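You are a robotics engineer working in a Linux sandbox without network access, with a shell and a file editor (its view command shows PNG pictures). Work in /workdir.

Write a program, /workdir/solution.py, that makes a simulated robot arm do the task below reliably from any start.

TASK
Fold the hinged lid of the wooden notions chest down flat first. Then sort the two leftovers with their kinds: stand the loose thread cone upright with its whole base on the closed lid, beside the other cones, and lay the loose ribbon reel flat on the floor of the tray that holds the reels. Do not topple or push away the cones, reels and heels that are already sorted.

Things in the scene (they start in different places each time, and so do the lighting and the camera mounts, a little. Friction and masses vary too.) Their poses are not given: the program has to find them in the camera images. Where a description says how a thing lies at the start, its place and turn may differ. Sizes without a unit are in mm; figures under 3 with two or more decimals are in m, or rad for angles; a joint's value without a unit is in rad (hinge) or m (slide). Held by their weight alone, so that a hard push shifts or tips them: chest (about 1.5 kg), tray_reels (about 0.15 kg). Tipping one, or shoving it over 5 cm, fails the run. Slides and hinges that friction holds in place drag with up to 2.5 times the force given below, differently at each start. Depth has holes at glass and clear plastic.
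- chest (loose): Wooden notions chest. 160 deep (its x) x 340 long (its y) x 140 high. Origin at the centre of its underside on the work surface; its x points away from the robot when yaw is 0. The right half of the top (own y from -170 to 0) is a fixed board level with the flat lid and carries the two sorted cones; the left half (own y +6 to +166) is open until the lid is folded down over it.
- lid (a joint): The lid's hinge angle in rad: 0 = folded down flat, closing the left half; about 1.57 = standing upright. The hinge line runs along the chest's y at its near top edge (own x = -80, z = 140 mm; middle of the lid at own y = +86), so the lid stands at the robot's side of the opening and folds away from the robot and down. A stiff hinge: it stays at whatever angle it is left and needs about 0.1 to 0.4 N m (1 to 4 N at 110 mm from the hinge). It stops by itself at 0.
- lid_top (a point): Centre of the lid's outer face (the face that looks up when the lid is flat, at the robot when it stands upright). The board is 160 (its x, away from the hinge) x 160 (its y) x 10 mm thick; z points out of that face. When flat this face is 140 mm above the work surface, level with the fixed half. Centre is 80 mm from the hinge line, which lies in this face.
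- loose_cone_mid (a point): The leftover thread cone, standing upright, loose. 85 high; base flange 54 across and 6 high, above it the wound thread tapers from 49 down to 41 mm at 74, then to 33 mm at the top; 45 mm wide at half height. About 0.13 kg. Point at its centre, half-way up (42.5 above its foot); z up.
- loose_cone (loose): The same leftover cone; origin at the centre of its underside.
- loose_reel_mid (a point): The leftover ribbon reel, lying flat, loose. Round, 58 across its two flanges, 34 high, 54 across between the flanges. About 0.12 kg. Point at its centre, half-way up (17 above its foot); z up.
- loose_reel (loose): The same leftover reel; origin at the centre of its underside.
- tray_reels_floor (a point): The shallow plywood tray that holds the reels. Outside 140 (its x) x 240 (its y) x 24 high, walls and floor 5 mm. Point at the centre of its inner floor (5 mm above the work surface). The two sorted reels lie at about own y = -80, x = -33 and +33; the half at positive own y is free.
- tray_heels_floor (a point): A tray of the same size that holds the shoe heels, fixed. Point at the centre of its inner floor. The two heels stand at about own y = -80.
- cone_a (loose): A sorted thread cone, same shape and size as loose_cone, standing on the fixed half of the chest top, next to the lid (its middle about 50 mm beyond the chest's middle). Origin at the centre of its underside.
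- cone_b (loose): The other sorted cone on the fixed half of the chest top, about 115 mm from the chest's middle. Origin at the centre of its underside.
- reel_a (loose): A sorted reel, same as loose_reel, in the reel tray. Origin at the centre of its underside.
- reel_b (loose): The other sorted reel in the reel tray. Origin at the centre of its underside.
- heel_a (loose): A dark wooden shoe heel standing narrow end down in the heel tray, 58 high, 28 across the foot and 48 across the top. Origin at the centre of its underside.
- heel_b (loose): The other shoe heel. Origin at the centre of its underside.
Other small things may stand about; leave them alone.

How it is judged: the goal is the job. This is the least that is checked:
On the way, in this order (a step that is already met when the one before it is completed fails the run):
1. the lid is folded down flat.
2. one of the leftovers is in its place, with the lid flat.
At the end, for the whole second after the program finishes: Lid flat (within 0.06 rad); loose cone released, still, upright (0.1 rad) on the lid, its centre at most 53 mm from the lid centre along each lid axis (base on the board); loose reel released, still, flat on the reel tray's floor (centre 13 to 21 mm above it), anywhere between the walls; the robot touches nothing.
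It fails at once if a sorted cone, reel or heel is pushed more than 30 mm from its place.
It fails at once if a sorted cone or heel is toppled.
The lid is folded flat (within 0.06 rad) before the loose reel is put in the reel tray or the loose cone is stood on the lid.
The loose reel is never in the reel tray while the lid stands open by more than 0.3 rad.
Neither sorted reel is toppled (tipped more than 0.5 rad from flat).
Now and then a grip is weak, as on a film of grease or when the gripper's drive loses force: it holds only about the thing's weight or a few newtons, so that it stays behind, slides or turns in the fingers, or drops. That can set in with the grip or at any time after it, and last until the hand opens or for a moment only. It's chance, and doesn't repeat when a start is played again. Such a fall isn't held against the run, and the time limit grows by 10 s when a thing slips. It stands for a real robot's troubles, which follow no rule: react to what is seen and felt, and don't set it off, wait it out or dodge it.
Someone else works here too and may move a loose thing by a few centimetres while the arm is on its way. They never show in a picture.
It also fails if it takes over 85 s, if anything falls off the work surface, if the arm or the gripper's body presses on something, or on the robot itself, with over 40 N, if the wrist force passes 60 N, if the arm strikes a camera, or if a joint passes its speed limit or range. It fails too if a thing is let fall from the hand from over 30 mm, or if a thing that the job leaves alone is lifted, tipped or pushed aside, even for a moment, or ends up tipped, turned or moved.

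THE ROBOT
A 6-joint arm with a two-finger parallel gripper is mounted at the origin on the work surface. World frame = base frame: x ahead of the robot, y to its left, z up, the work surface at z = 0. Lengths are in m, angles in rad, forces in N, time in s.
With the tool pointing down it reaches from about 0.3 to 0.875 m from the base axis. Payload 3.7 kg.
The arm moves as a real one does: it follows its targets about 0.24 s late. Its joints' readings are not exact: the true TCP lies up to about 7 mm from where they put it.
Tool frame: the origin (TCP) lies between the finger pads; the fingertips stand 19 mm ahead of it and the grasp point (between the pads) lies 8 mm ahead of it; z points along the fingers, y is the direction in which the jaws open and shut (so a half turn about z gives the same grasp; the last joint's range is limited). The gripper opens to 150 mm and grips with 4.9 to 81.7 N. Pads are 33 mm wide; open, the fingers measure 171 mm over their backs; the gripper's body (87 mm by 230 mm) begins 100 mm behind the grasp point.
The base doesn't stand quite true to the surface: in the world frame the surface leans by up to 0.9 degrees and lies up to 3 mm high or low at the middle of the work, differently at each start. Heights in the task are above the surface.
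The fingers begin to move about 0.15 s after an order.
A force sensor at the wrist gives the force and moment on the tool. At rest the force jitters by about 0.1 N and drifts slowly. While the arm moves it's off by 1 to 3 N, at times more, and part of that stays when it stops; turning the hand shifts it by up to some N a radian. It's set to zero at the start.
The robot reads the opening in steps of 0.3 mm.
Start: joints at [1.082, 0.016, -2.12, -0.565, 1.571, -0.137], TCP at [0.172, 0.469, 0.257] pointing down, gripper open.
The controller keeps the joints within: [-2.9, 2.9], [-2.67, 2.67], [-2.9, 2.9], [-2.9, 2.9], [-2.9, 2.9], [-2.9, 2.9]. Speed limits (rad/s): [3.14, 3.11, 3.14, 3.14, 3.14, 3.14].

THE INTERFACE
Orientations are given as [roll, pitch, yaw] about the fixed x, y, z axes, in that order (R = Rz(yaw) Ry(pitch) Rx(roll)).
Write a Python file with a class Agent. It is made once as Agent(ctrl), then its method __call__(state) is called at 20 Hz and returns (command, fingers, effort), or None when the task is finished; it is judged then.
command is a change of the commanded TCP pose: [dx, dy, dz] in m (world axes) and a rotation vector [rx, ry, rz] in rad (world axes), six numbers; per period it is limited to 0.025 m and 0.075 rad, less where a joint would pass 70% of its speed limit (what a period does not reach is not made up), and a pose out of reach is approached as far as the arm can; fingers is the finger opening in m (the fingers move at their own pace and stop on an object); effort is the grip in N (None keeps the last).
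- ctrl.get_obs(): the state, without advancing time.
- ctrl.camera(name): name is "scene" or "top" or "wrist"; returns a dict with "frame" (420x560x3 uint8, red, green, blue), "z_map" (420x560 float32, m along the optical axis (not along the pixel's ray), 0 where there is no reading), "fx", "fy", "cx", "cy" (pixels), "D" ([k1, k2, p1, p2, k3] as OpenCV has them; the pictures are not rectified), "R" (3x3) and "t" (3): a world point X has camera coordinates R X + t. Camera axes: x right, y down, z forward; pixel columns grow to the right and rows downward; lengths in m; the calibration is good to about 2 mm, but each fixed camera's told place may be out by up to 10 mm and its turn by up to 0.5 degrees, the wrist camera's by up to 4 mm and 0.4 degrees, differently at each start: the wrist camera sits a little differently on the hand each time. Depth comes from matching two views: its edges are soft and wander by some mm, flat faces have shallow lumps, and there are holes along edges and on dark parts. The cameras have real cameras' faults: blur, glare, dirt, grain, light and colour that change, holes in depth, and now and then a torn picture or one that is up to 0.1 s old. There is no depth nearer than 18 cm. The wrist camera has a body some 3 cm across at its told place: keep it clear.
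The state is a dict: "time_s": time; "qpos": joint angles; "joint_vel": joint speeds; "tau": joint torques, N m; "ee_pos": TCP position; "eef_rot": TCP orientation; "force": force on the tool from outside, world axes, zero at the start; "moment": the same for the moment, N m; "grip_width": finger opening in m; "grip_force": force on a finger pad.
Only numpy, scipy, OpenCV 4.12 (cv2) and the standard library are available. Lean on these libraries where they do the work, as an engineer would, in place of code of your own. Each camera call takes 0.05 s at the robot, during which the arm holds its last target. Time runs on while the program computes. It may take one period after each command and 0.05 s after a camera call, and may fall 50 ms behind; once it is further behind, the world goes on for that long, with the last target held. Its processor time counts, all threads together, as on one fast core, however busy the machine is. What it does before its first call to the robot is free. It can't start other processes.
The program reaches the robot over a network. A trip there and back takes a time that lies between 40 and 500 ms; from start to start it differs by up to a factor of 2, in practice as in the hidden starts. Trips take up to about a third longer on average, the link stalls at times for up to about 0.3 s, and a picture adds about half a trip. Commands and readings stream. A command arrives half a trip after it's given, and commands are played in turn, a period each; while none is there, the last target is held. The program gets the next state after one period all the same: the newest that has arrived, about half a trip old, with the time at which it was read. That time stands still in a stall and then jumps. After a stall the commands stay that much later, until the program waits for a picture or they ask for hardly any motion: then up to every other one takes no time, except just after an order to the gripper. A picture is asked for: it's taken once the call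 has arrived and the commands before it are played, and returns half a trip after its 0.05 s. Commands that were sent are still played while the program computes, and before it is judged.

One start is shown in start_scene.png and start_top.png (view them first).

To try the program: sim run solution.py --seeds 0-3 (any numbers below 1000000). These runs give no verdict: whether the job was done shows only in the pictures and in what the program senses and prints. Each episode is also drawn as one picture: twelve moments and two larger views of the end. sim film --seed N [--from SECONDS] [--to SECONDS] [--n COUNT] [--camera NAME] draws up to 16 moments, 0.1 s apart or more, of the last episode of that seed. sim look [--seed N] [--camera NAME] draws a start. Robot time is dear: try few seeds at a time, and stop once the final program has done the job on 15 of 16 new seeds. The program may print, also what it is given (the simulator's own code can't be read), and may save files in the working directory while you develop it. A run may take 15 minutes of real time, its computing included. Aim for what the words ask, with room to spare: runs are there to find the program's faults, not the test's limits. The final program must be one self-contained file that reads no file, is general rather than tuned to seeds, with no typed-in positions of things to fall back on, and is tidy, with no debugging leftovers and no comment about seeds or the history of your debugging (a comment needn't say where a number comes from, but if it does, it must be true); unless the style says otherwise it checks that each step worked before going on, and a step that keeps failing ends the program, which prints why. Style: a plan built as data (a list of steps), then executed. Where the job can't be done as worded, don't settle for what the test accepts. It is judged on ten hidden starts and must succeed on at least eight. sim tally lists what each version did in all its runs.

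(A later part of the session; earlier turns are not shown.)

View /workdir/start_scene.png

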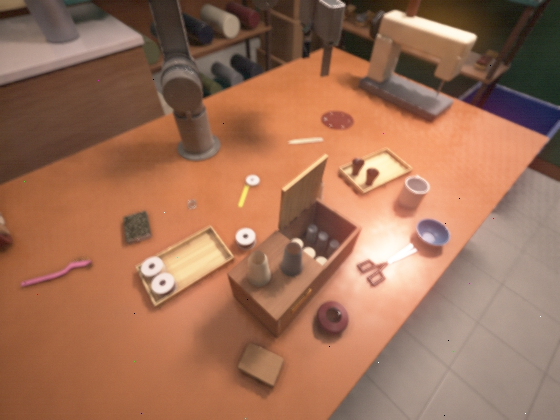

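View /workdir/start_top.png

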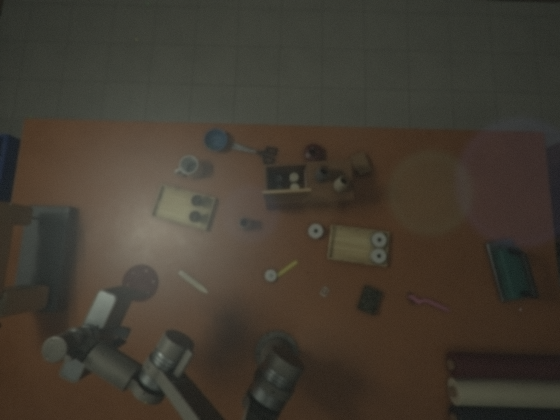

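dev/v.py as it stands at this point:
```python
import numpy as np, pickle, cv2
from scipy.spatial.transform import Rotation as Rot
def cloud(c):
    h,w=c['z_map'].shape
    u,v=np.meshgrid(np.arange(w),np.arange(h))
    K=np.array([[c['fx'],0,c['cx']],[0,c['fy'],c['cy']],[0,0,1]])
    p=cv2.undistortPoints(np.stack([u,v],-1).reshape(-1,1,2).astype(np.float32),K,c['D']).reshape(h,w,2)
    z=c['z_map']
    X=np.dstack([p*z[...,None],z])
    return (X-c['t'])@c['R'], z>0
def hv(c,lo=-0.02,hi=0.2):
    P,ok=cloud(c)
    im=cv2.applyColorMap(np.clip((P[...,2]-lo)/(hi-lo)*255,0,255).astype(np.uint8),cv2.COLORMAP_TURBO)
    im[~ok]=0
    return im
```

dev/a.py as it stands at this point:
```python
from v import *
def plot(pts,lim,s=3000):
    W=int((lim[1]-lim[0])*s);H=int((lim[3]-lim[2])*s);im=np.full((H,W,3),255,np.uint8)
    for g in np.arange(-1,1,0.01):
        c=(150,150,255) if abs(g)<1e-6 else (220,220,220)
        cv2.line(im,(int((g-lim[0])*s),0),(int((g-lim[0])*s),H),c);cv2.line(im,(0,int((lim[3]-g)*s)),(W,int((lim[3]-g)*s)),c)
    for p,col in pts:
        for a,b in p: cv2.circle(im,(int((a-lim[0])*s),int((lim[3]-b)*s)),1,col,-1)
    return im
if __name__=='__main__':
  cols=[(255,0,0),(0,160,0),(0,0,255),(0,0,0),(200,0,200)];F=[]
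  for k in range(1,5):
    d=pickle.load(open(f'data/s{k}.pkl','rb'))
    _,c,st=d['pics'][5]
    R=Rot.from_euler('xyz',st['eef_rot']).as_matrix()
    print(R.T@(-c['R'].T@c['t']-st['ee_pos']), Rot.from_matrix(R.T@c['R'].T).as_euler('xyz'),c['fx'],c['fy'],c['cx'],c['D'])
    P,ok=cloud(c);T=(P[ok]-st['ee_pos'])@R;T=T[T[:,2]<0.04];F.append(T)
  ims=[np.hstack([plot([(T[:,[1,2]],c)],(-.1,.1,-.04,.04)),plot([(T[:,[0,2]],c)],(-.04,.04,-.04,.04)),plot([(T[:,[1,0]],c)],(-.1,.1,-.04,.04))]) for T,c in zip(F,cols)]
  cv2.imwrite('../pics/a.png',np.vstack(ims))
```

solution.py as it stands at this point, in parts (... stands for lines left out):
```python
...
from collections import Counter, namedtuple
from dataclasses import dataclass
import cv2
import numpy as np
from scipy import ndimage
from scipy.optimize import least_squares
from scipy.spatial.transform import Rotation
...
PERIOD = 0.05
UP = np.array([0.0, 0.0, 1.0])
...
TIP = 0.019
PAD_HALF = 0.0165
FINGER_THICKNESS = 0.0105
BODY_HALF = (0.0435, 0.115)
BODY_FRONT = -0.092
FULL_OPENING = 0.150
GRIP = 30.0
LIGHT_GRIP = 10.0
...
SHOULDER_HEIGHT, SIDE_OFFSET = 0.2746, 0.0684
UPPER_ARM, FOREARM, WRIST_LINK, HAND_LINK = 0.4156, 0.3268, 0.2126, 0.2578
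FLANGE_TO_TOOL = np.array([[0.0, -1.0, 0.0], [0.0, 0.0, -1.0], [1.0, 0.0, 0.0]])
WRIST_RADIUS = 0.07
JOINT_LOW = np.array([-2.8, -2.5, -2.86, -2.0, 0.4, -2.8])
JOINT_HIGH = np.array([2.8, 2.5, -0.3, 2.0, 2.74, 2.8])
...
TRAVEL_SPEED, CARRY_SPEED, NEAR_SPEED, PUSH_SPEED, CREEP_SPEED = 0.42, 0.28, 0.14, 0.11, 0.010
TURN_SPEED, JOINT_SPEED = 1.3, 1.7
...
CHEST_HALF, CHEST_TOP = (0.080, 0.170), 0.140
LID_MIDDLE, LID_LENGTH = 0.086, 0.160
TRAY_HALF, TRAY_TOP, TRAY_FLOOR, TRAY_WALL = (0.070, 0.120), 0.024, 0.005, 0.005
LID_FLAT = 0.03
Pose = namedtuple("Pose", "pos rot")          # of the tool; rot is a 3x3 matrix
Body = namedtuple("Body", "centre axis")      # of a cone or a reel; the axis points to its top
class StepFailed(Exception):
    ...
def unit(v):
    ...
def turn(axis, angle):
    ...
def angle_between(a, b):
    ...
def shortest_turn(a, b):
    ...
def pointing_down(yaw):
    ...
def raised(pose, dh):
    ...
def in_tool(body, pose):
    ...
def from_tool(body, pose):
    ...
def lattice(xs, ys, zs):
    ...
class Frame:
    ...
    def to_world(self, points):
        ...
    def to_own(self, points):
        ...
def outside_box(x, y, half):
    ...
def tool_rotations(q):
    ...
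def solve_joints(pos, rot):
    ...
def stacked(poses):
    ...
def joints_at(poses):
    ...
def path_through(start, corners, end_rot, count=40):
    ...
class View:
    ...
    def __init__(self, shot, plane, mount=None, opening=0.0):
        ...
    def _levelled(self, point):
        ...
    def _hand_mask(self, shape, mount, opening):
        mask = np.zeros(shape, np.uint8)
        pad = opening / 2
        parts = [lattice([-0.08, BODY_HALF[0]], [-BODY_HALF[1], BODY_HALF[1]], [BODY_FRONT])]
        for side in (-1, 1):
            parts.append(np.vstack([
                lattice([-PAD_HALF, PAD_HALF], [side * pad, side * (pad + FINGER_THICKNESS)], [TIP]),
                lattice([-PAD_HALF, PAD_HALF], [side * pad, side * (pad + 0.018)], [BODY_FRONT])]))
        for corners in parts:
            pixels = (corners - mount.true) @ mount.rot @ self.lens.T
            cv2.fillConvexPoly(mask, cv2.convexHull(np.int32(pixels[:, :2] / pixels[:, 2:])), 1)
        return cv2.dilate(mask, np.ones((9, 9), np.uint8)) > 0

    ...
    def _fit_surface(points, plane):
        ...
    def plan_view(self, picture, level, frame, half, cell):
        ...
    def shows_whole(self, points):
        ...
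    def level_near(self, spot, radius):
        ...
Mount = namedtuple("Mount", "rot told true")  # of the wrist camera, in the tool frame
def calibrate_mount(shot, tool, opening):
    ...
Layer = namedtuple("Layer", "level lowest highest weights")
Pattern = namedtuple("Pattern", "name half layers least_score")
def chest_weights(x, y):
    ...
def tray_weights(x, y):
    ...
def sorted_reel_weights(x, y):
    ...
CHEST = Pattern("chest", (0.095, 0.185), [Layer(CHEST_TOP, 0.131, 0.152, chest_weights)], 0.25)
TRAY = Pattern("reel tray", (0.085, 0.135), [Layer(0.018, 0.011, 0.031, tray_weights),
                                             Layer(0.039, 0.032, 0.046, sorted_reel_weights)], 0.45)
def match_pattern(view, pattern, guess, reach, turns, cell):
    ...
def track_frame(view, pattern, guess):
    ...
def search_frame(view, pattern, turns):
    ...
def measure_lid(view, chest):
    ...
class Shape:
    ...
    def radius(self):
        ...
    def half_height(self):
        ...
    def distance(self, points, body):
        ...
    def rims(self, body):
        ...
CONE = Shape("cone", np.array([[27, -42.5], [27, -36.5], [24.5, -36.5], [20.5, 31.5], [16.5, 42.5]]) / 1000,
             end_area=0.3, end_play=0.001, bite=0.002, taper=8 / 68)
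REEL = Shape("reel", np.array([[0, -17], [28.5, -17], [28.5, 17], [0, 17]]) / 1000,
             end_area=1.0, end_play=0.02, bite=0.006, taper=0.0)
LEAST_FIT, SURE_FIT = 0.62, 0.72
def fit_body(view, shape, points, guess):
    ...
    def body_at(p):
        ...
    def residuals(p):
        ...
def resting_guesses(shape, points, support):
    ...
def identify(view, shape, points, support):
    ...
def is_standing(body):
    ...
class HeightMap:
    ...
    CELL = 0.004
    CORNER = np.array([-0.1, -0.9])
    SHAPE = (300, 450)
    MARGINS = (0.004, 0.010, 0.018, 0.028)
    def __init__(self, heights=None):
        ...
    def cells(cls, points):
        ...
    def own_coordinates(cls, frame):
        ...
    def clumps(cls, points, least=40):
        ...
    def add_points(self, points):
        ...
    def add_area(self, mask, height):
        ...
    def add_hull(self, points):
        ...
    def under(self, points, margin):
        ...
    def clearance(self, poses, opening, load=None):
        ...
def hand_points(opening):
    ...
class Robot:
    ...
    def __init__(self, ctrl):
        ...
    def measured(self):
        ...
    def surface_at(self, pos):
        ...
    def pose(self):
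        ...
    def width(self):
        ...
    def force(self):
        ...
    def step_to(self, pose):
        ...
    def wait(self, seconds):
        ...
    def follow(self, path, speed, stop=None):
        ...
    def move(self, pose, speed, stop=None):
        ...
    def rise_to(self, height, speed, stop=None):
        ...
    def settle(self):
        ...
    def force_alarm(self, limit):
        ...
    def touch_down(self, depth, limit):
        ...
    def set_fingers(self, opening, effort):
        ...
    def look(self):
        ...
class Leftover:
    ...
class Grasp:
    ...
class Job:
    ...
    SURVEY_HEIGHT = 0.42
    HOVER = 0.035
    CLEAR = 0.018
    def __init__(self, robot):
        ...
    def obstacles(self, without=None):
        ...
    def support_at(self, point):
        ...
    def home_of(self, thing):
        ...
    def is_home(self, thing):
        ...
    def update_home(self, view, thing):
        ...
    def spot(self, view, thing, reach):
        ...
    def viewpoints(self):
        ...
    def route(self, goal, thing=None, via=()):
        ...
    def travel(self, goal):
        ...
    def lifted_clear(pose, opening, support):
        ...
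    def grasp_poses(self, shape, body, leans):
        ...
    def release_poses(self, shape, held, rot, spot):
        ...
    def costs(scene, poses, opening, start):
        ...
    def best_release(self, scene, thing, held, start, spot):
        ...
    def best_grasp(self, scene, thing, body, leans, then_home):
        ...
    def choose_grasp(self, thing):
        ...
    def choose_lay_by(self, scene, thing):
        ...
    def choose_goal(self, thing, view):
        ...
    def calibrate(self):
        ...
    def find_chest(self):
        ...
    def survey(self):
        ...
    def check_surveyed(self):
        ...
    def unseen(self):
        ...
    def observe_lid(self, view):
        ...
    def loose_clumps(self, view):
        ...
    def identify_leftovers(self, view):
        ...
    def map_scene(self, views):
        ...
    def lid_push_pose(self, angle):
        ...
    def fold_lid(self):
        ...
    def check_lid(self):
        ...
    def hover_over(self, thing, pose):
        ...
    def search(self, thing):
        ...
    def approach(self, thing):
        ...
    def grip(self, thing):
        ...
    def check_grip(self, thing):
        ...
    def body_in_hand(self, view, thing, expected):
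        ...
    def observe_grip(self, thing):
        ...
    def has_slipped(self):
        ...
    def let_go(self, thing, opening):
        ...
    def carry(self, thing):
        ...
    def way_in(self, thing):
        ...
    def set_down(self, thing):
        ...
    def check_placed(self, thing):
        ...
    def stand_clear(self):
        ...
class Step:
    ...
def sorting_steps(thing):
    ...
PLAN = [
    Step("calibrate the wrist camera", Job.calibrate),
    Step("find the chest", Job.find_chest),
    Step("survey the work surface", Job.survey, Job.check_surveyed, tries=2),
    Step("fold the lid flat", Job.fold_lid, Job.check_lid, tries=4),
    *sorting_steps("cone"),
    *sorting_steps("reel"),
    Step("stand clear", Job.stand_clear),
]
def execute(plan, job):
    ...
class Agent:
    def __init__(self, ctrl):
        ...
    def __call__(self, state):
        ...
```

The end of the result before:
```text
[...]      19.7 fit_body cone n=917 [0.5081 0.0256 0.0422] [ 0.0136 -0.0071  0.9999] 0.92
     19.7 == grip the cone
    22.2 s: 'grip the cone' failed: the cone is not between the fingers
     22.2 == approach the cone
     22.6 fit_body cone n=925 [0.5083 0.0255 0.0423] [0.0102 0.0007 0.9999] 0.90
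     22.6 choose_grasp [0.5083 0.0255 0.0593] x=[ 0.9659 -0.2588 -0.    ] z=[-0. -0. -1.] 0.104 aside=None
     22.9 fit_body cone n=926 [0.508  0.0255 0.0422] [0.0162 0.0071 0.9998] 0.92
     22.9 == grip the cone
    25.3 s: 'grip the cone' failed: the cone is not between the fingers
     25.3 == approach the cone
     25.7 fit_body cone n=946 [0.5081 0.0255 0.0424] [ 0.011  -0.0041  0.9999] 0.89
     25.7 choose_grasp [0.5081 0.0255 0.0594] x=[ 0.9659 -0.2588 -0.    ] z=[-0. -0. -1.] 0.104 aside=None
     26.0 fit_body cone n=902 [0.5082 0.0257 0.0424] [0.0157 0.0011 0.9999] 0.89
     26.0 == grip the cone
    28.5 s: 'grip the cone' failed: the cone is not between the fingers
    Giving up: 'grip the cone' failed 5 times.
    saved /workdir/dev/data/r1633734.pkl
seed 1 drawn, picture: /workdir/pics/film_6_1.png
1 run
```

```bash
cd /workdir/dev; cat > show.py <<'E'
import sys
from v import *
d=pickle.load(open(sys.argv[1],'rb'))
idx=[int(a) for a in sys.argv[2:]] or range(len(d['pics']))
print([(i,round(p[2]['time_s'],1)) for i,p in enumerate(d['pics'])])
T=[]
for i in idx:
    n,c,st=d['pics'][i]
    im=np.hstack([c['frame'][:320,:,::-1],hv(c,-0.02,0.25)[:320]]).copy()
    cv2.putText(im,f"{i} t={st['time_s']:.1f}",(5,20),0,.6,(255,255,255),2);T.append(im)
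if len(T)>4:
    T=[cv2.resize(t,None,fx=.7,fy=.7) for t in T]
    if len(T)%2:T.append(0*T[0])
    T=[np.hstack(T[i:i+2]) for i in range(0,len(T),2)]
cv2.imwrite('../pics/a.png',np.vstack(T))
E
cat > tr.py <<'E'
import sys,pickle,numpy as np
np.set_printoptions(precision=4,suppress=True,linewidth=200)
d=pickle.load(open(sys.argv[1],'rb'));a,b,k=float(sys.argv[2]),float(sys.argv[3]),int(sys.argv[4])
for st,p,o in d['log'][::k]:
    if a<=st['time_s']<=b: print('%.2f'%st['time_s'],st['ee_pos'],np.round((p-st['ee_pos'])*1000,1),np.round(st['force'],1),'%.4f %.1f'%(st['grip_width'],st['grip_force']))
E
python3 show.py data/r1633734.pkl 2 3 5 6; python3 tr.py data/r1633734.pkl 5.5 8.4 3;python3 tr.py data/r1633734.pkl 8.4 10.2 1
```

View /workdir/pics/a.png

```text
[(0, 0.2), (1, 0.4), (2, 3.0), (3, 4.7), (4, 11.5), (5, 13.3), (6, 14.9), (7, 16.4), (8, 16.6), (9, 18.1), (10, 19.5), (11, 19.7), (12, 21.2), (13, 22.6), (14, 22.9), (15, 24.3), (16, 25.7), (17, 26.0), (18, 27.5)]
5.56 [0.5295 0.064  0.3186] [  5.8   0.2 -17.2] [ 0.3 -0.3  0. ] 0.0006 0.0
5.71 [0.53   0.064  0.3068] [15.9  1.8 -5.5] [-2.1 -0.3 -1.4] 0.0006 0.0
5.86 [0.5343 0.0639 0.3036] [26.9  4.1 -3.6] [-1.6 -0.4 -0.1] 0.0006 0.0
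6.01 [0.543  0.0651 0.3027] [33.6  5.2 -7.1] [-2.2 -0.2  0.4] 0.0006 0.0
6.15 [0.5553 0.0672 0.3016] [ 36.1   5.4 -12.3] [-1.2  0.2 -0.1] 0.0006 0.0
6.32 [0.5714 0.0698 0.2975] [ 34.    4.9 -16.1] [-2.  -0.2 -0.7] 0.0006 0.0
6.46 [0.5854 0.0719 0.2928] [ 33.    4.8 -21. ] [-3.6 -0.6  2.9] 0.0006 1.4
6.61 [0.5996 0.0741 0.2857] [ 30.5   4.4 -25. ] [-3.6 -0.3  2.7] 0.0006 1.3
6.76 [0.6128 0.0761 0.2767] [ 27.5   3.9 -28.5] [-2.4 -0.5  4.2] 0.0006 1.3
6.91 [0.625  0.078  0.2662] [ 23.9   3.3 -31.7] [-3.2 -0.4  3. ] 0.0006 1.3
7.06 [0.6359 0.0796 0.2543] [ 19.8   2.7 -34.5] [-1.7 -0.4  3.1] 0.0006 1.2
7.21 [0.6452 0.0811 0.2411] [ 16.7   2.2 -36.3] [-1.9 -0.2  2.6] 0.0006 1.2
7.36 [0.6527 0.0823 0.2268] [ 14.9   1.9 -37.2] [-2.5 -0.2  4.1] 0.0006 1.2
7.51 [0.6593 0.0833 0.2121] [ 11.6   1.4 -36.4] [-0.8 -1.1  3.9] 0.0006 1.1
7.66 [0.6655 0.0842 0.1974] [  6.6   0.7 -30.6] [-1.7 -1.1  3.3] 0.0006 1.1
7.81 [0.6697 0.0848 0.1833] [  2.7   0.1 -20.1] [-0.2  0.6  3.5] 0.0006 1.0
7.96 [0.6714 0.0851 0.1724] [ 1.  -0.2 -9.2] [0.9 0.5 2.3] 0.0006 0.9
8.12 [0.6721 0.0852 0.1665] [ 0.3 -0.3 -3.3] [-0.1 -0.1  1.9] 0.0006 0.9
8.24 [0.6723 0.0852 0.1649] [ 0.1 -0.4 -3.1] [-1.5 -0.4  1.6] 0.0006 0.8
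8.41 [0.6724 0.0853 0.164 ] [ 0.  -0.4 -3.8] [-2.3 -0.8  1.9] 0.0006 0.8
8.46 [0.6725 0.0853 0.1637] [-0.  -0.4 -4. ] [-2.5 -0.8  1.7] 0.0006 0.9
8.50 [0.6725 0.0853 0.1634] [-0.  -0.4 -4.1] [-2.3 -0.8  1.7] 0.0006 0.9
8.55 [0.6725 0.0853 0.1629] [-0.1 -0.4 -4.2] [-2.7 -0.5  1.8] 0.0006 0.9
8.61 [0.6725 0.0853 0.1624] [-0.1 -0.4 -4.2] [-2.6 -0.5  1.5] 0.0006 0.9
8.66 [0.6726 0.0853 0.1619] [-0.1 -0.4 -4.2] [-3.  -0.8  1.5] 0.0006 0.9
8.71 [0.6726 0.0853 0.1614] [-0.1 -0.4 -4.2] [-2.6 -1.1  1.5] 0.0006 0.9
8.77 [0.6726 0.0853 0.1608] [-0.2 -0.4 -4.1] [-2.4 -1.   1.8] 0.0006 0.9
8.81 [0.6726 0.0853 0.1604] [-0.2 -0.4 -4.2] [-2.4 -0.8  1.7] 0.0006 0.9
8.85 [0.6726 0.0853 0.16  ] [-0.2 -0.4 -4.3] [-2.6 -1.1  1.8] 0.0006 0.9
8.91 [0.6727 0.0853 0.1595] [-0.2 -0.4 -4.3] [-3.1 -1.   1.4] 0.0006 0.9
8.96 [0.6727 0.0853 0.159 ] [-0.2 -0.4 -4.3] [-3.  -0.8  1.7] 0.0006 0.9
9.01 [0.6727 0.0853 0.1585] [-0.2 -0.4 -4.3] [-3.  -0.9  1.4] 0.0006 0.9
9.06 [0.6727 0.0853 0.158 ] [-0.2 -0.4 -4.3] [-2.4 -1.1  1.5] 0.0006 0.9
9.11 [0.6727 0.0853 0.1575] [-0.2 -0.4 -4.3] [-2.6 -1.2  1.8] 0.0006 0.9
9.16 [0.6727 0.0853 0.157 ] [-0.2 -0.4 -4.3] [-2.7 -0.9  2. ] 0.0006 0.9
9.21 [0.6727 0.0853 0.1565] [-0.2 -0.4 -4.3] [-2.6 -1.   2.3] 0.0006 0.9
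9.26 [0.6727 0.0853 0.1561] [-0.3 -0.4 -4.3] [-2.8 -0.7  2.5] 0.0006 1.1
9.31 [0.6727 0.0853 0.1556] [-0.3 -0.4 -4.4] [-2.9 -0.6  2.3] 0.0006 1.1
9.36 [0.6727 0.0853 0.1551] [-0.3 -0.4 -4.4] [-3.1 -0.9  2.4] 0.0006 1.2
9.41 [0.6727 0.0853 0.1546] [-0.3 -0.4 -4.4] [-3.3 -0.4  3. ] 0.0006 1.7
9.46 [0.6729 0.0853 0.1544] [-0.4 -0.5  0. ] [-9.  -1.1 10.8] 0.0006 5.6
9.51 [0.6731 0.0854 0.1545] [-1.  -0.6  0.8] [-8.6 -1.3 10.6] 0.0006 5.3
9.56 [0.6733 0.0854 0.1544] [-2.1 -0.7  2.5] [-9.1 -0.9 13.3] 0.0006 6.5
9.61 [0.6736 0.0854 0.1544] [-3.6 -1.   5.1] [-10.   -0.8  14.8] 0.0006 7.3
9.65 [0.6737 0.0855 0.1544] [-5.3 -1.2  8.4] [-9.3 -1.2 14.2] 0.0006 7.0
9.72 [0.6736 0.0855 0.1544] [-7.  -1.5 11.8] [-8.2 -1.2 12.9] 0.0006 6.4
9.76 [0.6735 0.0854 0.1546] [-8.5 -1.7 15. ] [-0.4 -0.7  5.4] 0.0006 2.6
9.81 [0.6729 0.0855 0.1547] [-9.1 -1.9 17.4] [-0.4 -0.5  1. ] 0.0006 0.2
9.87 [0.6715 0.0854 0.1552] [-8.5 -2.  18.6] [-0.9 -0.3 -0.3] 0.0006 0.0
9.91 [0.6704 0.0854 0.1565] [-7.8 -2.1 18.1] [-1.5 -0.1 -0.7] 0.0006 0.0
9.96 [0.6692 0.0854 0.159 ] [-7.7 -2.5 17.5] [-1.9 -0.  -0.6] 0.0006 0.0
10.01 [0.6681 0.0854 0.1622] [-8.8 -3.4 18.2] [-1.2  0.1 -0.1] 0.0006 0.0
10.06 [0.6671 0.0853 0.1655] [-10.9  -4.7  20.6] [-0.8  0.3  0.6] 0.0006 0.0
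10.11 [0.6661 0.0852 0.1686] [-14.2  -6.4  25.3] [-1.2  0.   0.8] 0.0006 0.0
10.16 [0.6652 0.085  0.1711] [-18.7  -8.4  32.4] [-1.7 -0.1  0.8] 0.0006 0.0
```

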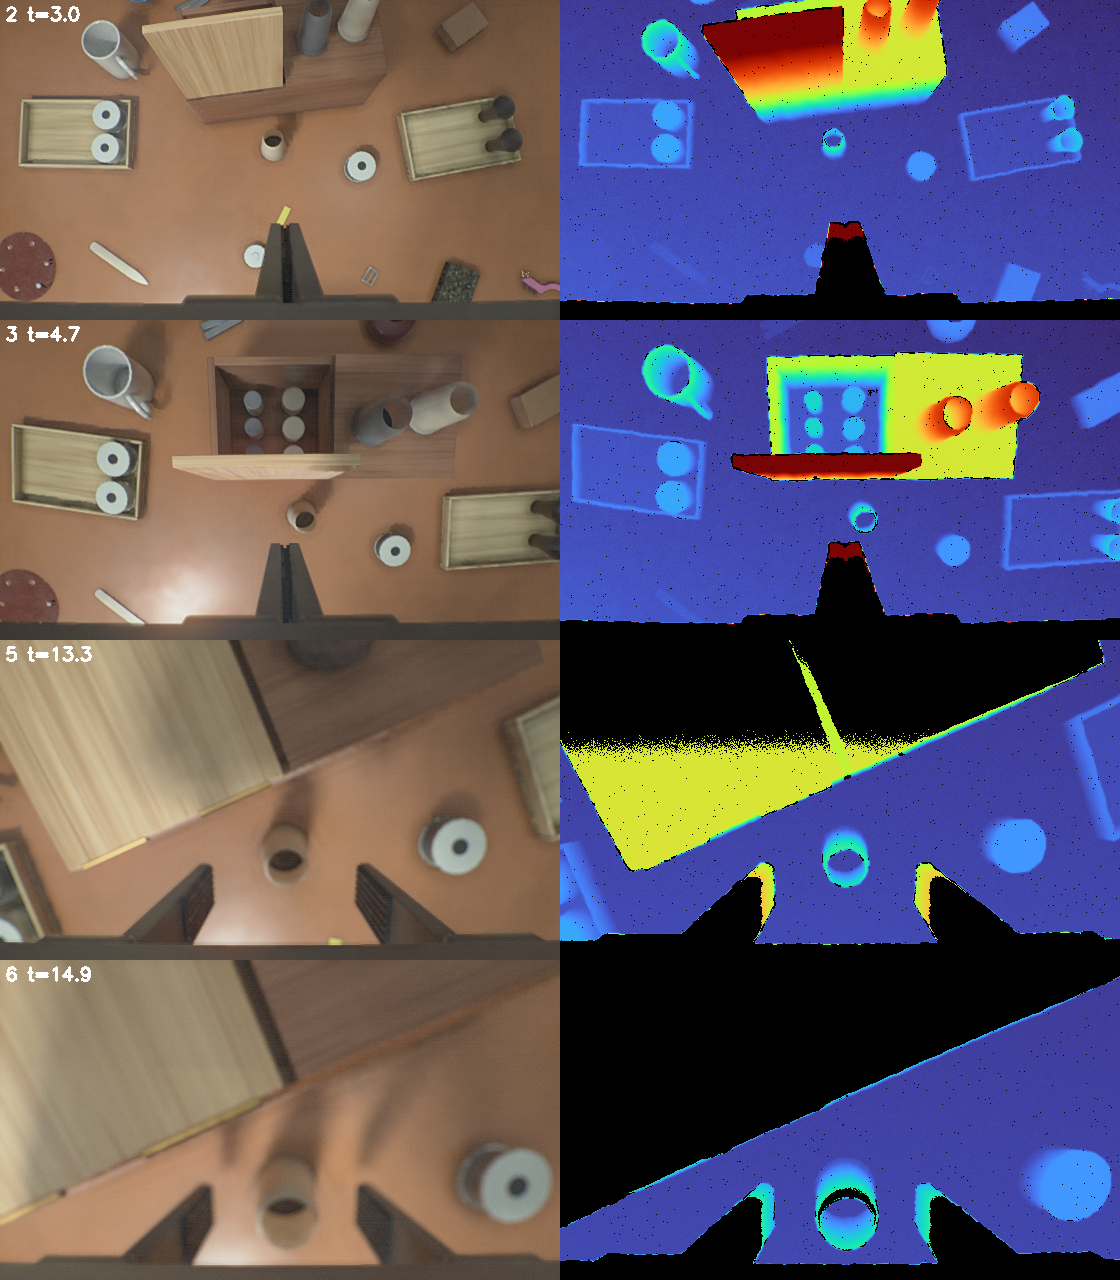

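```bash
cd /workdir; python3 - <<'E'
s=open('solution.py').read()
def rep(a,b):
    global s
    assert s.count(a)==1,a
    s=s.replace(a,b)
rep("parts = [lattice([-0.08, BODY_HALF[0]], [-BODY_HALF[1], BODY_HALF[1]], [BODY_FRONT])]","parts = [lattice([-0.08, PAD_HALF], [-BODY_HALF[1], BODY_HALF[1]], [BODY_FRONT])]")
open('solution.py','w').write(s)
E
sim run dev/w.py --seeds 1-2
```

```text
seed 1: ran (41.31 s, 1.12 s of it while the program computed)
  peaks (forces smoothed over 0.04 s; joint_speed as a share of its limit): {'wrist_N': 16.26, 'joint_speed': 0.41}
  printed:
      0.0 == calibrate the wrist camera
      0.0 == find the chest
      0.2 match_pattern chest 0.657 0.022 0.13 0.51
      0.2 == survey the work surface
      2.9 match_pattern chest 0.659 0.018 0.14 0.39
      2.9 measure_lid 1.4475020106527763
      2.9 match_pattern reel tray 0.530 0.444 -0.01 0.89
      2.9 fit_body cone n=461 [0.5082 0.0272 0.0411] [ 0.0293 -0.014   0.9995] 0.89
      2.9 fit_body reel n=720 [ 0.4702 -0.1532  0.0168] [ 0.0078 -0.0155  0.9998] 0.99
      2.9 == fold the lid flat
      4.7 match_pattern chest 0.661 0.016 0.14 0.51
      4.7 measure_lid 1.4684234712157516
      9.5 touch_down True at [0.6732 0.0848 0.1586]
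     11.4 match_pattern chest 0.662 0.011 0.14 0.77
     11.4 measure_lid -0.0019481790132829216
     11.4 == approach the cone
     11.4 choose_grasp [0.5082 0.0272 0.0581] x=[ 0.866 -0.5    0.   ] z=[-0. -0. -1.] 0.104 aside=None
     14.2 fit_body cone n=1541 [0.5086 0.0258 0.0415] [ 0.015  -0.0056  0.9999] 0.96
     14.2 == grip the cone
     15.8 fit_body cone n=3296 [0.5087 0.0253 0.042 ] [ 0.0209 -0.0028  0.9998] 0.96
     17.3 fit_body cone n=3123 [0.5094 0.0259 0.0556] [ 0.0133 -0.0015  0.9999] 0.97
     17.3 observe_grip [0.0003 0.0001 0.0174] [ 0.  0. -1.] w=0.0435 f=29.9
     17.3 == carry the cone
     17.3 choose_goal [0.6516 0.0839 0.1999] x=[ 1. -0.  0.] z=[-0. -0. -1.]
     19.9 fit_body cone n=3133 [0.6506 0.0843 0.2172] [0.0148 0.0036 0.9999] 0.95
     19.9 observe_grip [ 0.0003 -0.      0.0186] [ 0.  0. -1.] w=0.0435 f=29.9
     19.9 match_pattern chest 0.662 0.011 0.15 0.59
     19.9 choose_goal [0.6509 0.0837 0.2007] x=[ 1. -0.  0.] z=[-0. -0. -1.]
     19.9 == set the cone down
     22.5 touch_down True at [0.6509 0.0837 0.1988]
     24.1 match_pattern chest 0.662 0.012 0.14 0.62
     24.1 fit_body cone n=1722 [0.652  0.0845 0.1815] [ 0.0118 -0.0086  0.9999] 0.93
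     24.1 == approach the reel
     24.1 choose_grasp [ 0.4702 -0.1532  0.0298] x=[ 0.9659 -0.2588 -0.    ] z=[-0. -0. -1.] 0.107 aside=None
     27.1 fit_body reel n=3381 [ 0.4672 -0.1533  0.0165] [ 0.0027 -0.0135  0.9999] 0.99
     27.1 == grip the reel
     28.5 fit_body reel n=5616 [ 0.4677 -0.1526  0.0165] [ 0.0044 -0.008   1.    ] 1.00
     30.0 fit_body reel n=5364 [ 0.4678 -0.1529  0.0306] [-0.     -0.0047  1.    ] 0.99
     30.0 observe_grip [ 0.0001 -0.0001  0.0135] [-0.  0. -1.] w=0.0569 f=30.0
     30.0 == carry the reel
     30.0 choose_goal [0.5302 0.4758 0.0355] x=[ 0.9659  0.2588 -0.    ] z=[ 0. -0. -1.]
     34.0 fit_body reel n=5349 [0.5301 0.4755 0.0586] [-0.0058  0.0041  1.    ] 0.98
     34.0 observe_grip [ 0.0001 -0.0002  0.0136] [-0.  0. -1.] w=0.0569 f=30.0
     34.0 match_pattern reel tray 0.532 0.442 -0.01 0.53
     34.0 choose_goal [0.5323 0.4737 0.0354] x=[0.9659 0.2588 0.    ] z=[ 0. -0. -1.]
     34.0 == set the reel down
     36.4 touch_down True at [0.5323 0.4737 0.0355]
     37.8 match_pattern reel tray 0.532 0.442 -0.01 0.52
     37.8 fit_body reel n=3578 [0.5333 0.4751 0.0218] [-0.0062 -0.0039  1.    ] 1.00
     37.8 == stand clear
    39.7 s: done; the lid is flat and both leftovers are in their places.
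    saved /workdir/dev/data/r1646732.pkl
seed 2: ran (44.03 s, 1.18 s of it while the program computed)
  peaks (forces smoothed over 0.04 s; joint_speed as a share of its limit): {'wrist_N': 18.13, 'joint_speed': 0.39}; upsets: ['loose_cone was moved 19 mm at 14.4 s']
  printed:
      0.0 == calibrate the wrist camera
      0.0 == find the chest
      0.4 match_pattern chest 0.667 0.086 -0.12 0.52
      0.4 == survey the work surface
      3.1 match_pattern chest 0.659 0.087 -0.12 0.53
      3.1 measure_lid 1.407323268540558
      3.1 match_pattern reel tray 0.496 -0.449 0.08 0.46
      3.1 fit_body cone n=720 [ 0.5178 -0.1813  0.042 ] [ 0.0189 -0.007   0.9998] 0.91
      3.1 fit_body reel n=686 [0.4895 0.0538 0.0169] [0.0052 0.015  0.9999] 0.99
      3.1 fit_body reel n=1668 [ 0.7426 -0.3632  0.0131] [ 0.0292 -0.004   0.9996] 0.47
      3.1 == fold the lid flat
      5.2 match_pattern chest 0.659 0.085 -0.12 0.51
      5.2 measure_lid 1.4125546261212636
      9.8 touch_down True at [0.6882 0.1477 0.1603]
     11.8 match_pattern chest 0.661 0.083 -0.11 0.79
     11.8 measure_lid -0.0013909820526965795
     11.8 == approach the cone
     11.8 choose_grasp [ 0.5178 -0.1813  0.059 ] x=[ 0. -1.  0.] z=[-0. -0. -1.] 0.104 aside=None
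     15.2 fit_body cone n=1527 [ 0.5349 -0.1874  0.0416] [-0.0097 -0.0203  0.9997] 0.93
     15.2 choose_grasp [ 0.5349 -0.1874  0.0586] x=[ 0. -1.  0.] z=[-0. -0. -1.] 0.104 aside=None
     16.0 fit_body cone n=1606 [ 0.5346 -0.1875  0.0421] [-0.001  -0.0173  0.9999] 0.93
     16.0 == grip the cone
     17.8 fit_body cone n=3380 [ 0.5345 -0.1879  0.0426] [-0.0042 -0.0149  0.9999] 0.96
     19.4 fit_body cone n=3226 [ 0.5345 -0.1883  0.056 ] [-0.011  -0.0109  0.9999] 0.97
     19.4 observe_grip [0.0008 0.0002 0.0176] [ 0.  0. -1.] w=0.0435 f=29.9
     19.4 == carry the cone
     19.4 choose_goal [0.6685 0.1567 0.2001] x=[ 0.866 -0.5    0.   ] z=[-0. -0. -1.]
     23.3 fit_body cone n=3220 [0.6681 0.1567 0.2186] [ 0.01   -0.0089  0.9999] 0.93
     23.3 observe_grip [0.0007 0.0001 0.019 ] [ 0.  0. -1.] w=0.0435 f=29.9
     23.3 match_pattern chest 0.661 0.085 -0.12 0.61
     23.3 choose_goal [0.6695 0.1585 0.2017] x=[ 0.866 -0.5    0.   ] z=[-0. -0. -1.]
     23.3 == set the cone down
     26.0 touch_down True at [0.6695 0.1585 0.1996]
     27.8 match_pattern chest 0.661 0.085 -0.12 0.65
     27.8 fit_body cone n=1838 [0.6709 0.1583 0.1817] [ 0.0095 -0.0047  0.9999] 0.93
     27.8 == approach the reel
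     27.8 choose_grasp [0.4895 0.0538 0.0299] x=[1. 0. 0.] z=[ 0. -0. -1.] 0.107 aside=None
     30.4 fit_body reel n=3371 [0.4853 0.0521 0.0169] [-0.0019  0.0022  1.    ] 1.00
     30.4 == grip the reel
     32.0 fit_body reel n=5617 [0.4856 0.0521 0.0169] [ 0.0031 -0.0012  1.    ] 0.99
     33.6 fit_body reel n=5341 [0.4854 0.0523 0.0309] [-0.0016  0.0017  1.    ] 0.99
     33.6 observe_grip [-0.0001 -0.      0.0132] [ 0.  0. -1.] w=0.0563 f=30.0
     33.6 == carry the reel
     33.6 choose_goal [ 0.4935 -0.4167  0.0352] x=[1. 0. 0.] z=[ 0. -0. -1.]
     36.7 fit_body reel n=5374 [ 0.4934 -0.4146  0.057 ] [0.0131 0.0001 0.9999] 0.98
     36.7 observe_grip [-0.0001 -0.0003  0.0131] [ 0.  0. -1.] w=0.0563 f=30.0
     36.7 match_pattern reel tray 0.496 -0.455 0.09 0.69
     36.7 choose_goal [ 0.4937 -0.4229  0.0349] x=[1. 0. 0.] z=[ 0. -0. -1.]
     36.7 == set the reel down
     39.2 touch_down True at [ 0.4937 -0.4229  0.0351]
     40.7 match_pattern reel tray 0.496 -0.455 0.09 0.67
     40.7 fit_body reel n=3620 [ 0.4943 -0.4233  0.022 ] [ 0.0023 -0.0015  1.    ] 0.98
     40.7 == stand clear
    42.6 s: done; the lid is flat and both leftovers are in their places.
    saved /workdir/dev/data/r1647340.pkl
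seed 1 drawn, picture: /workdir/pics/film_8_1.png
seed 2 drawn, picture: /workdir/pics/film_8_2.png
2 run
```

View /workdir/pics/film_8_2.png

```bash
cd /workdir/dev; python3 show.py data/r1647340.pkl 2 4 6 8 9 10 11 13 14 15; python3 tr.py data/r1647340.pkl 23 27.5 2;  python3 tr.py data/r1647340.pkl 36.7 40 2
```

View /workdir/pics/a.png

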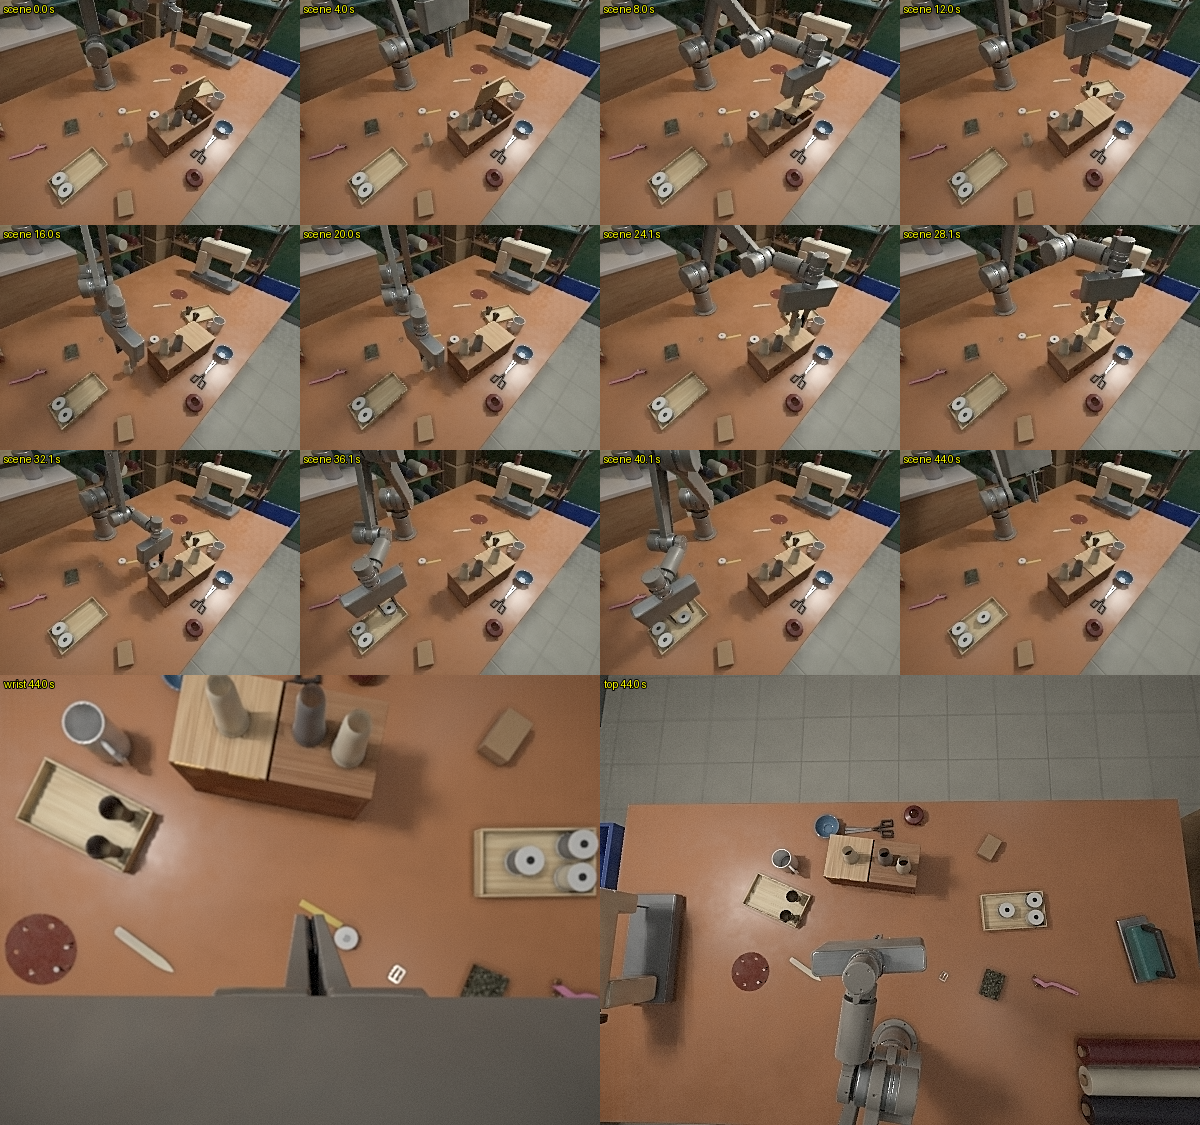

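```text
[(0, 0.3), (1, 0.5), (2, 3.1), (3, 5.2), (4, 11.8), (5, 15.2), (6, 16.0), (7, 17.8), (8, 19.4), (9, 23.3), (10, 27.8), (11, 30.4), (12, 32.0), (13, 33.6), (14, 36.7), (15, 40.7)]
23.02 [0.6657 0.1578 0.2357] [ 2.8 -1.2 -0.5] [-1.  -0.2 -0.8] 0.0435 29.9
23.39 [0.6683 0.1568 0.2356] [ 0.7  0.7 -0.4] [-0.8  0.  -1.2] 0.0435 29.9
23.49 [0.6684 0.1568 0.2356] [ 1.1  1.7 -0.4] [-1.  -0.4 -1. ] 0.0435 29.9
23.59 [0.6686 0.1568 0.2355] [ 0.9  1.6 -1.5] [-0.6 -0.2 -0.9] 0.0435 29.9
23.69 [0.669  0.1569 0.2356] [ 0.5  1.6 -4.4] [-1.  -0.3 -1. ] 0.0435 29.9
23.79 [0.6695 0.1571 0.2354] [ 0.   1.4 -8.8] [-0.9 -0.1 -0.6] 0.0435 29.9
23.90 [0.6694 0.1576 0.2344] [  0.1   0.8 -13.9] [-1.3 -0.3 -1. ] 0.0435 29.9
24.00 [0.67   0.1581 0.233 ] [ -0.6   0.3 -18.6] [-1.  -0.7 -1. ] 0.0435 29.9
24.09 [0.6699 0.1584 0.2297] [ -0.4   0.1 -19.7] [-0.8  0.  -1.1] 0.0435 29.9
24.20 [0.6697 0.1585 0.224 ] [ -0.2  -0.  -16.9] [-0.7 -0.8 -0. ] 0.0435 29.9
24.30 [0.6695 0.1585 0.2183] [  0.   -0.1 -12.4] [-0.8 -0.5 -1.6] 0.0435 29.9
24.40 [0.6694 0.1585 0.2134] [ 0.1 -0.1 -7.5] [-0.9 -0.6 -1.4] 0.0435 29.9
24.48 [0.6694 0.1586 0.2104] [ 0.1 -0.1 -4.5] [-0.8 -0.3 -0.6] 0.0435 29.9
24.60 [0.6695 0.1586 0.208 ] [ 0.  -0.1 -2.6] [-0.8 -0.4 -1.3] 0.0435 29.9
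24.70 [0.6696 0.1586 0.2071] [-0.1 -0.1 -2.8] [-0.8 -0.6 -1.5] 0.0435 29.9
24.80 [0.6697 0.1586 0.2068] [-0.2 -0.1 -3.4] [-0.8 -0.1 -1.3] 0.0435 29.9
24.89 [0.6697 0.1586 0.2064] [-0.2 -0.1 -4. ] [-0.6 -0.3 -1.1] 0.0435 29.9
24.98 [0.6697 0.1586 0.2056] [-0.2 -0.2 -4.3] [-0.8 -0.1 -1.1] 0.0435 29.9
25.06 [0.6696 0.1586 0.2049] [-0.1 -0.1 -4.5] [-1.1 -0.3 -1.3] 0.0435 29.9
25.20 [0.6696 0.1586 0.2034] [-0.1 -0.1 -3.6] [-0.6 -0.1 -1.6] 0.0435 29.9
25.29 [0.6695 0.1586 0.2026] [-0.  -0.1 -3.7] [-0.8 -0.1 -1.7] 0.0435 29.9
25.39 [0.6696 0.1586 0.2019] [-0.1 -0.1 -4.1] [-0.9 -0.1 -1.4] 0.0435 29.9
25.50 [0.6696 0.1586 0.2012] [-0.1 -0.1 -4.3] [-1.3 -0.2 -1. ] 0.0435 29.9
25.59 [0.6696 0.1586 0.2003] [-0.1 -0.1 -4.5] [-1.1 -0.2 -1. ] 0.0435 29.9
25.69 [0.6696 0.1586 0.1993] [-0.1 -0.1 -4.5] [-0.8 -0.4 -0.6] 0.0435 29.9
25.80 [0.6696 0.1586 0.1982] [-0.1 -0.1 -3.4] [-1.1 -0.3 -1. ] 0.0435 29.9
25.90 [0.67   0.1587 0.1979] [-0.5 -0.2 -3. ] [-1.7 -0.8  2.3] 0.0435 30.0
26.00 [0.6704 0.1587 0.1978] [-0.9 -0.3  0.1] [-2.5 -0.9  6.4] 0.0435 30.1
26.09 [0.6707 0.1587 0.1977] [-1.2 -0.3  0.1] [-2.3 -1.1  5.9] 0.0438 10.1
26.20 [0.6706 0.1587 0.1976] [-1.1 -0.3  0.2] [-2.4 -1.6  6.4] 0.0441 10.2
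26.30 [0.6699 0.1587 0.1969] [-0.4 -0.2  0.9] [-1.1 -0.3  0.4] 0.0501 0.0
26.37 [0.6694 0.1586 0.1965] [ 0.1 -0.1  1.3] [-0.9 -0.3 -0.5] 0.0605 0.0
26.37 [0.6694 0.1586 0.1965] [ 0.1 -0.1  1.3] [-0.9 -0.3 -0.5] 0.0605 0.0
26.60 [0.6693 0.1586 0.197 ] [ 0.2 -0.1  6.4] [-0.9 -0.3 -0. ] 0.0739 0.0
26.69 [0.6695 0.1586 0.1975] [ 0.  -0.1 18.7] [-0.8 -0.3  0.1] 0.0739 0.0
26.80 [0.6695 0.1586 0.1979] [-0.  -0.1 38.7] [-1.  -0.4  0.1] 0.0739 0.0
26.88 [0.6693 0.1586 0.1983] [ 0.2 -0.1 58.6] [-0.9 -0.7 -0.5] 0.0739 0.0
26.99 [0.669  0.1585 0.202 ] [ 0.5 -0.1 67.8] [-1.9  0.4 -1.3] 0.0739 0.0
27.08 [0.6691 0.1585 0.2105] [ 0.4 -0.1 64.9] [-0.7  1.5 -2. ] 0.0739 0.0
27.20 [0.6697 0.1586 0.2286] [-0.2 -0.2 46.8] [ 0.2 -0.6 -2. ] 0.0739 0.0
27.30 [0.6705 0.1587 0.2464] [-1.  -0.3 28.9] [-0.4 -0.1 -0.2] 0.0739 0.0
27.38 [0.6708 0.1588 0.2591] [-1.3 -0.3 16.3] [-1.9  0.7  0.2] 0.0739 0.0
27.49 [0.6708 0.1588 0.2694] [-1.3 -0.3  6. ] [ 0.  -0.4  0.1] 0.0739 0.0
36.83 [ 0.4936 -0.4161  0.0625] [-0.1 -3.7 -0.4] [-0.6 -0.1 -1.5] 0.0563 30.0
36.93 [ 0.4936 -0.4163  0.0625] [ 0.  -6.6 -0.4] [-0.7 -0.2 -1.5] 0.0563 30.0
37.02 [ 0.4936 -0.4168  0.0624] [ 0.1 -6.1 -1.6] [-0.5  0.2 -1.5] 0.0563 30.0
37.11 [ 0.4937 -0.4183  0.0624] [-0.  -4.7 -4.4] [ 0.2 -0.3 -1.7] 0.0563 30.0
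37.23 [ 0.4938 -0.421   0.0624] [-0.1 -1.9 -8.7] [-0.6 -0.3 -1.9] 0.0563 30.0
37.33 [ 0.4937 -0.422   0.0614] [  0.   -1.  -13.8] [-0.1  0.  -1.2] 0.0563 30.0
37.43 [ 0.4935 -0.4222  0.0592] [  0.2  -0.8 -17.6] [-1.3 -0.4 -1.4] 0.0563 30.0
37.52 [ 0.4938 -0.4226  0.0568] [ -0.1  -0.3 -19.6] [-0.7  0.1 -1. ] 0.0563 30.0
37.59 [ 0.4941 -0.423   0.0538] [ -0.5   0.1 -19.5] [-0.3 -0.8 -0.8] 0.0563 30.0
37.59 [ 0.4941 -0.423   0.0538] [ -0.5   0.1 -20.7] [-0.3 -0.8 -0.8] 0.0563 30.0
37.83 [ 0.4936 -0.4226  0.0416] [ 0.  -0.3 -8.4] [ 0.1 -0.2 -1.8] 0.0563 30.0
37.92 [ 0.4935 -0.4226  0.039 ] [ 0.1 -0.4 -5.9] [-0.8 -0.7 -1.4] 0.0563 30.0
38.02 [ 0.4938 -0.4229  0.0379] [-0.2 -0.  -4.7] [-0.6 -0.8 -1. ] 0.0563 30.0
38.13 [ 0.4939 -0.4229  0.0361] [-0.2 -0.  -3.4] [-0.3 -0.2 -1.9] 0.0563 30.0
38.22 [ 0.4938 -0.4228  0.0348] [-0.1 -0.1 -3.1] [-0.8 -0.5 -1.6] 0.0563 30.0
38.31 [ 0.4937 -0.4228  0.0341] [-0.1 -0.2 -3.4] [-0.9 -0.4 -1.7] 0.0563 30.0
38.42 [ 0.4938 -0.4229  0.0337] [-0.2 -0.1 -4. ] [-0.4 -0.5 -1.4] 0.0563 30.0
38.53 [ 0.4938 -0.4229  0.0329] [-0.2 -0.1 -4.2] [-0.6 -0.2 -1.6] 0.0563 30.0
38.62 [ 0.4938 -0.4228  0.032 ] [-0.1 -0.1 -4.3] [-0.2 -0.4 -1.8] 0.0563 30.0
38.72 [ 0.4938 -0.4228  0.0311] [-0.1 -0.1 -4.4] [-1.1 -0.3 -1.7] 0.0563 30.0
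38.83 [ 0.4937 -0.4228  0.03  ] [-0.1 -0.2 -4.3] [-0.6 -0.3 -1.9] 0.0563 30.0
38.92 [ 0.4937 -0.4228  0.029 ] [-0.1 -0.2 -4.3] [-0.6 -0.7 -1.5] 0.0563 30.0
39.03 [ 0.4937 -0.4228  0.0279] [-0.1 -0.2 -4.2] [-0.6 -0.4 -1.5] 0.0563 30.0
39.13 [ 0.494  -0.4231  0.0274] [-0.3  0.1 -0. ] [-1.5  1.4  5.2] 0.0563 30.0
39.23 [ 0.4944 -0.4234  0.0274] [-0.7  0.5  0. ] [-3.5  2.5 11. ] 0.0563 30.0
39.33 [ 0.4947 -0.4237  0.0271] [-1.1  0.8  0.3] [-2.1  2.4 11.8] 0.0569 9.9
39.43 [ 0.4947 -0.4237  0.0271] [-1.1  0.8  0.3] [-0.9  1.7  8.3] 0.0569 10.0
39.52 [ 0.494  -0.423   0.0263] [-0.3  0.1  1.1] [-0.8 -0.  -0.4] 0.0653 0.0
39.63 [ 0.4937 -0.4227  0.0264] [-0.1 -0.2  2.9] [-0.4 -0.4 -0.2] 0.0757 0.0
39.73 [ 0.4937 -0.4227  0.0269] [-0.1 -0.2 12.1] [-0.4 -0.3 -0.1] 0.0769 0.0
39.83 [ 0.4937 -0.4228  0.0273] [-0.1 -0.1 29. ] [-0.7 -0.3 -0.1] 0.0769 0.0
39.93 [ 0.4935 -0.4225  0.0285] [ 0.2 -0.4 45.3] [-0.9 -0.3 -0.5] 0.0769 0.0
```

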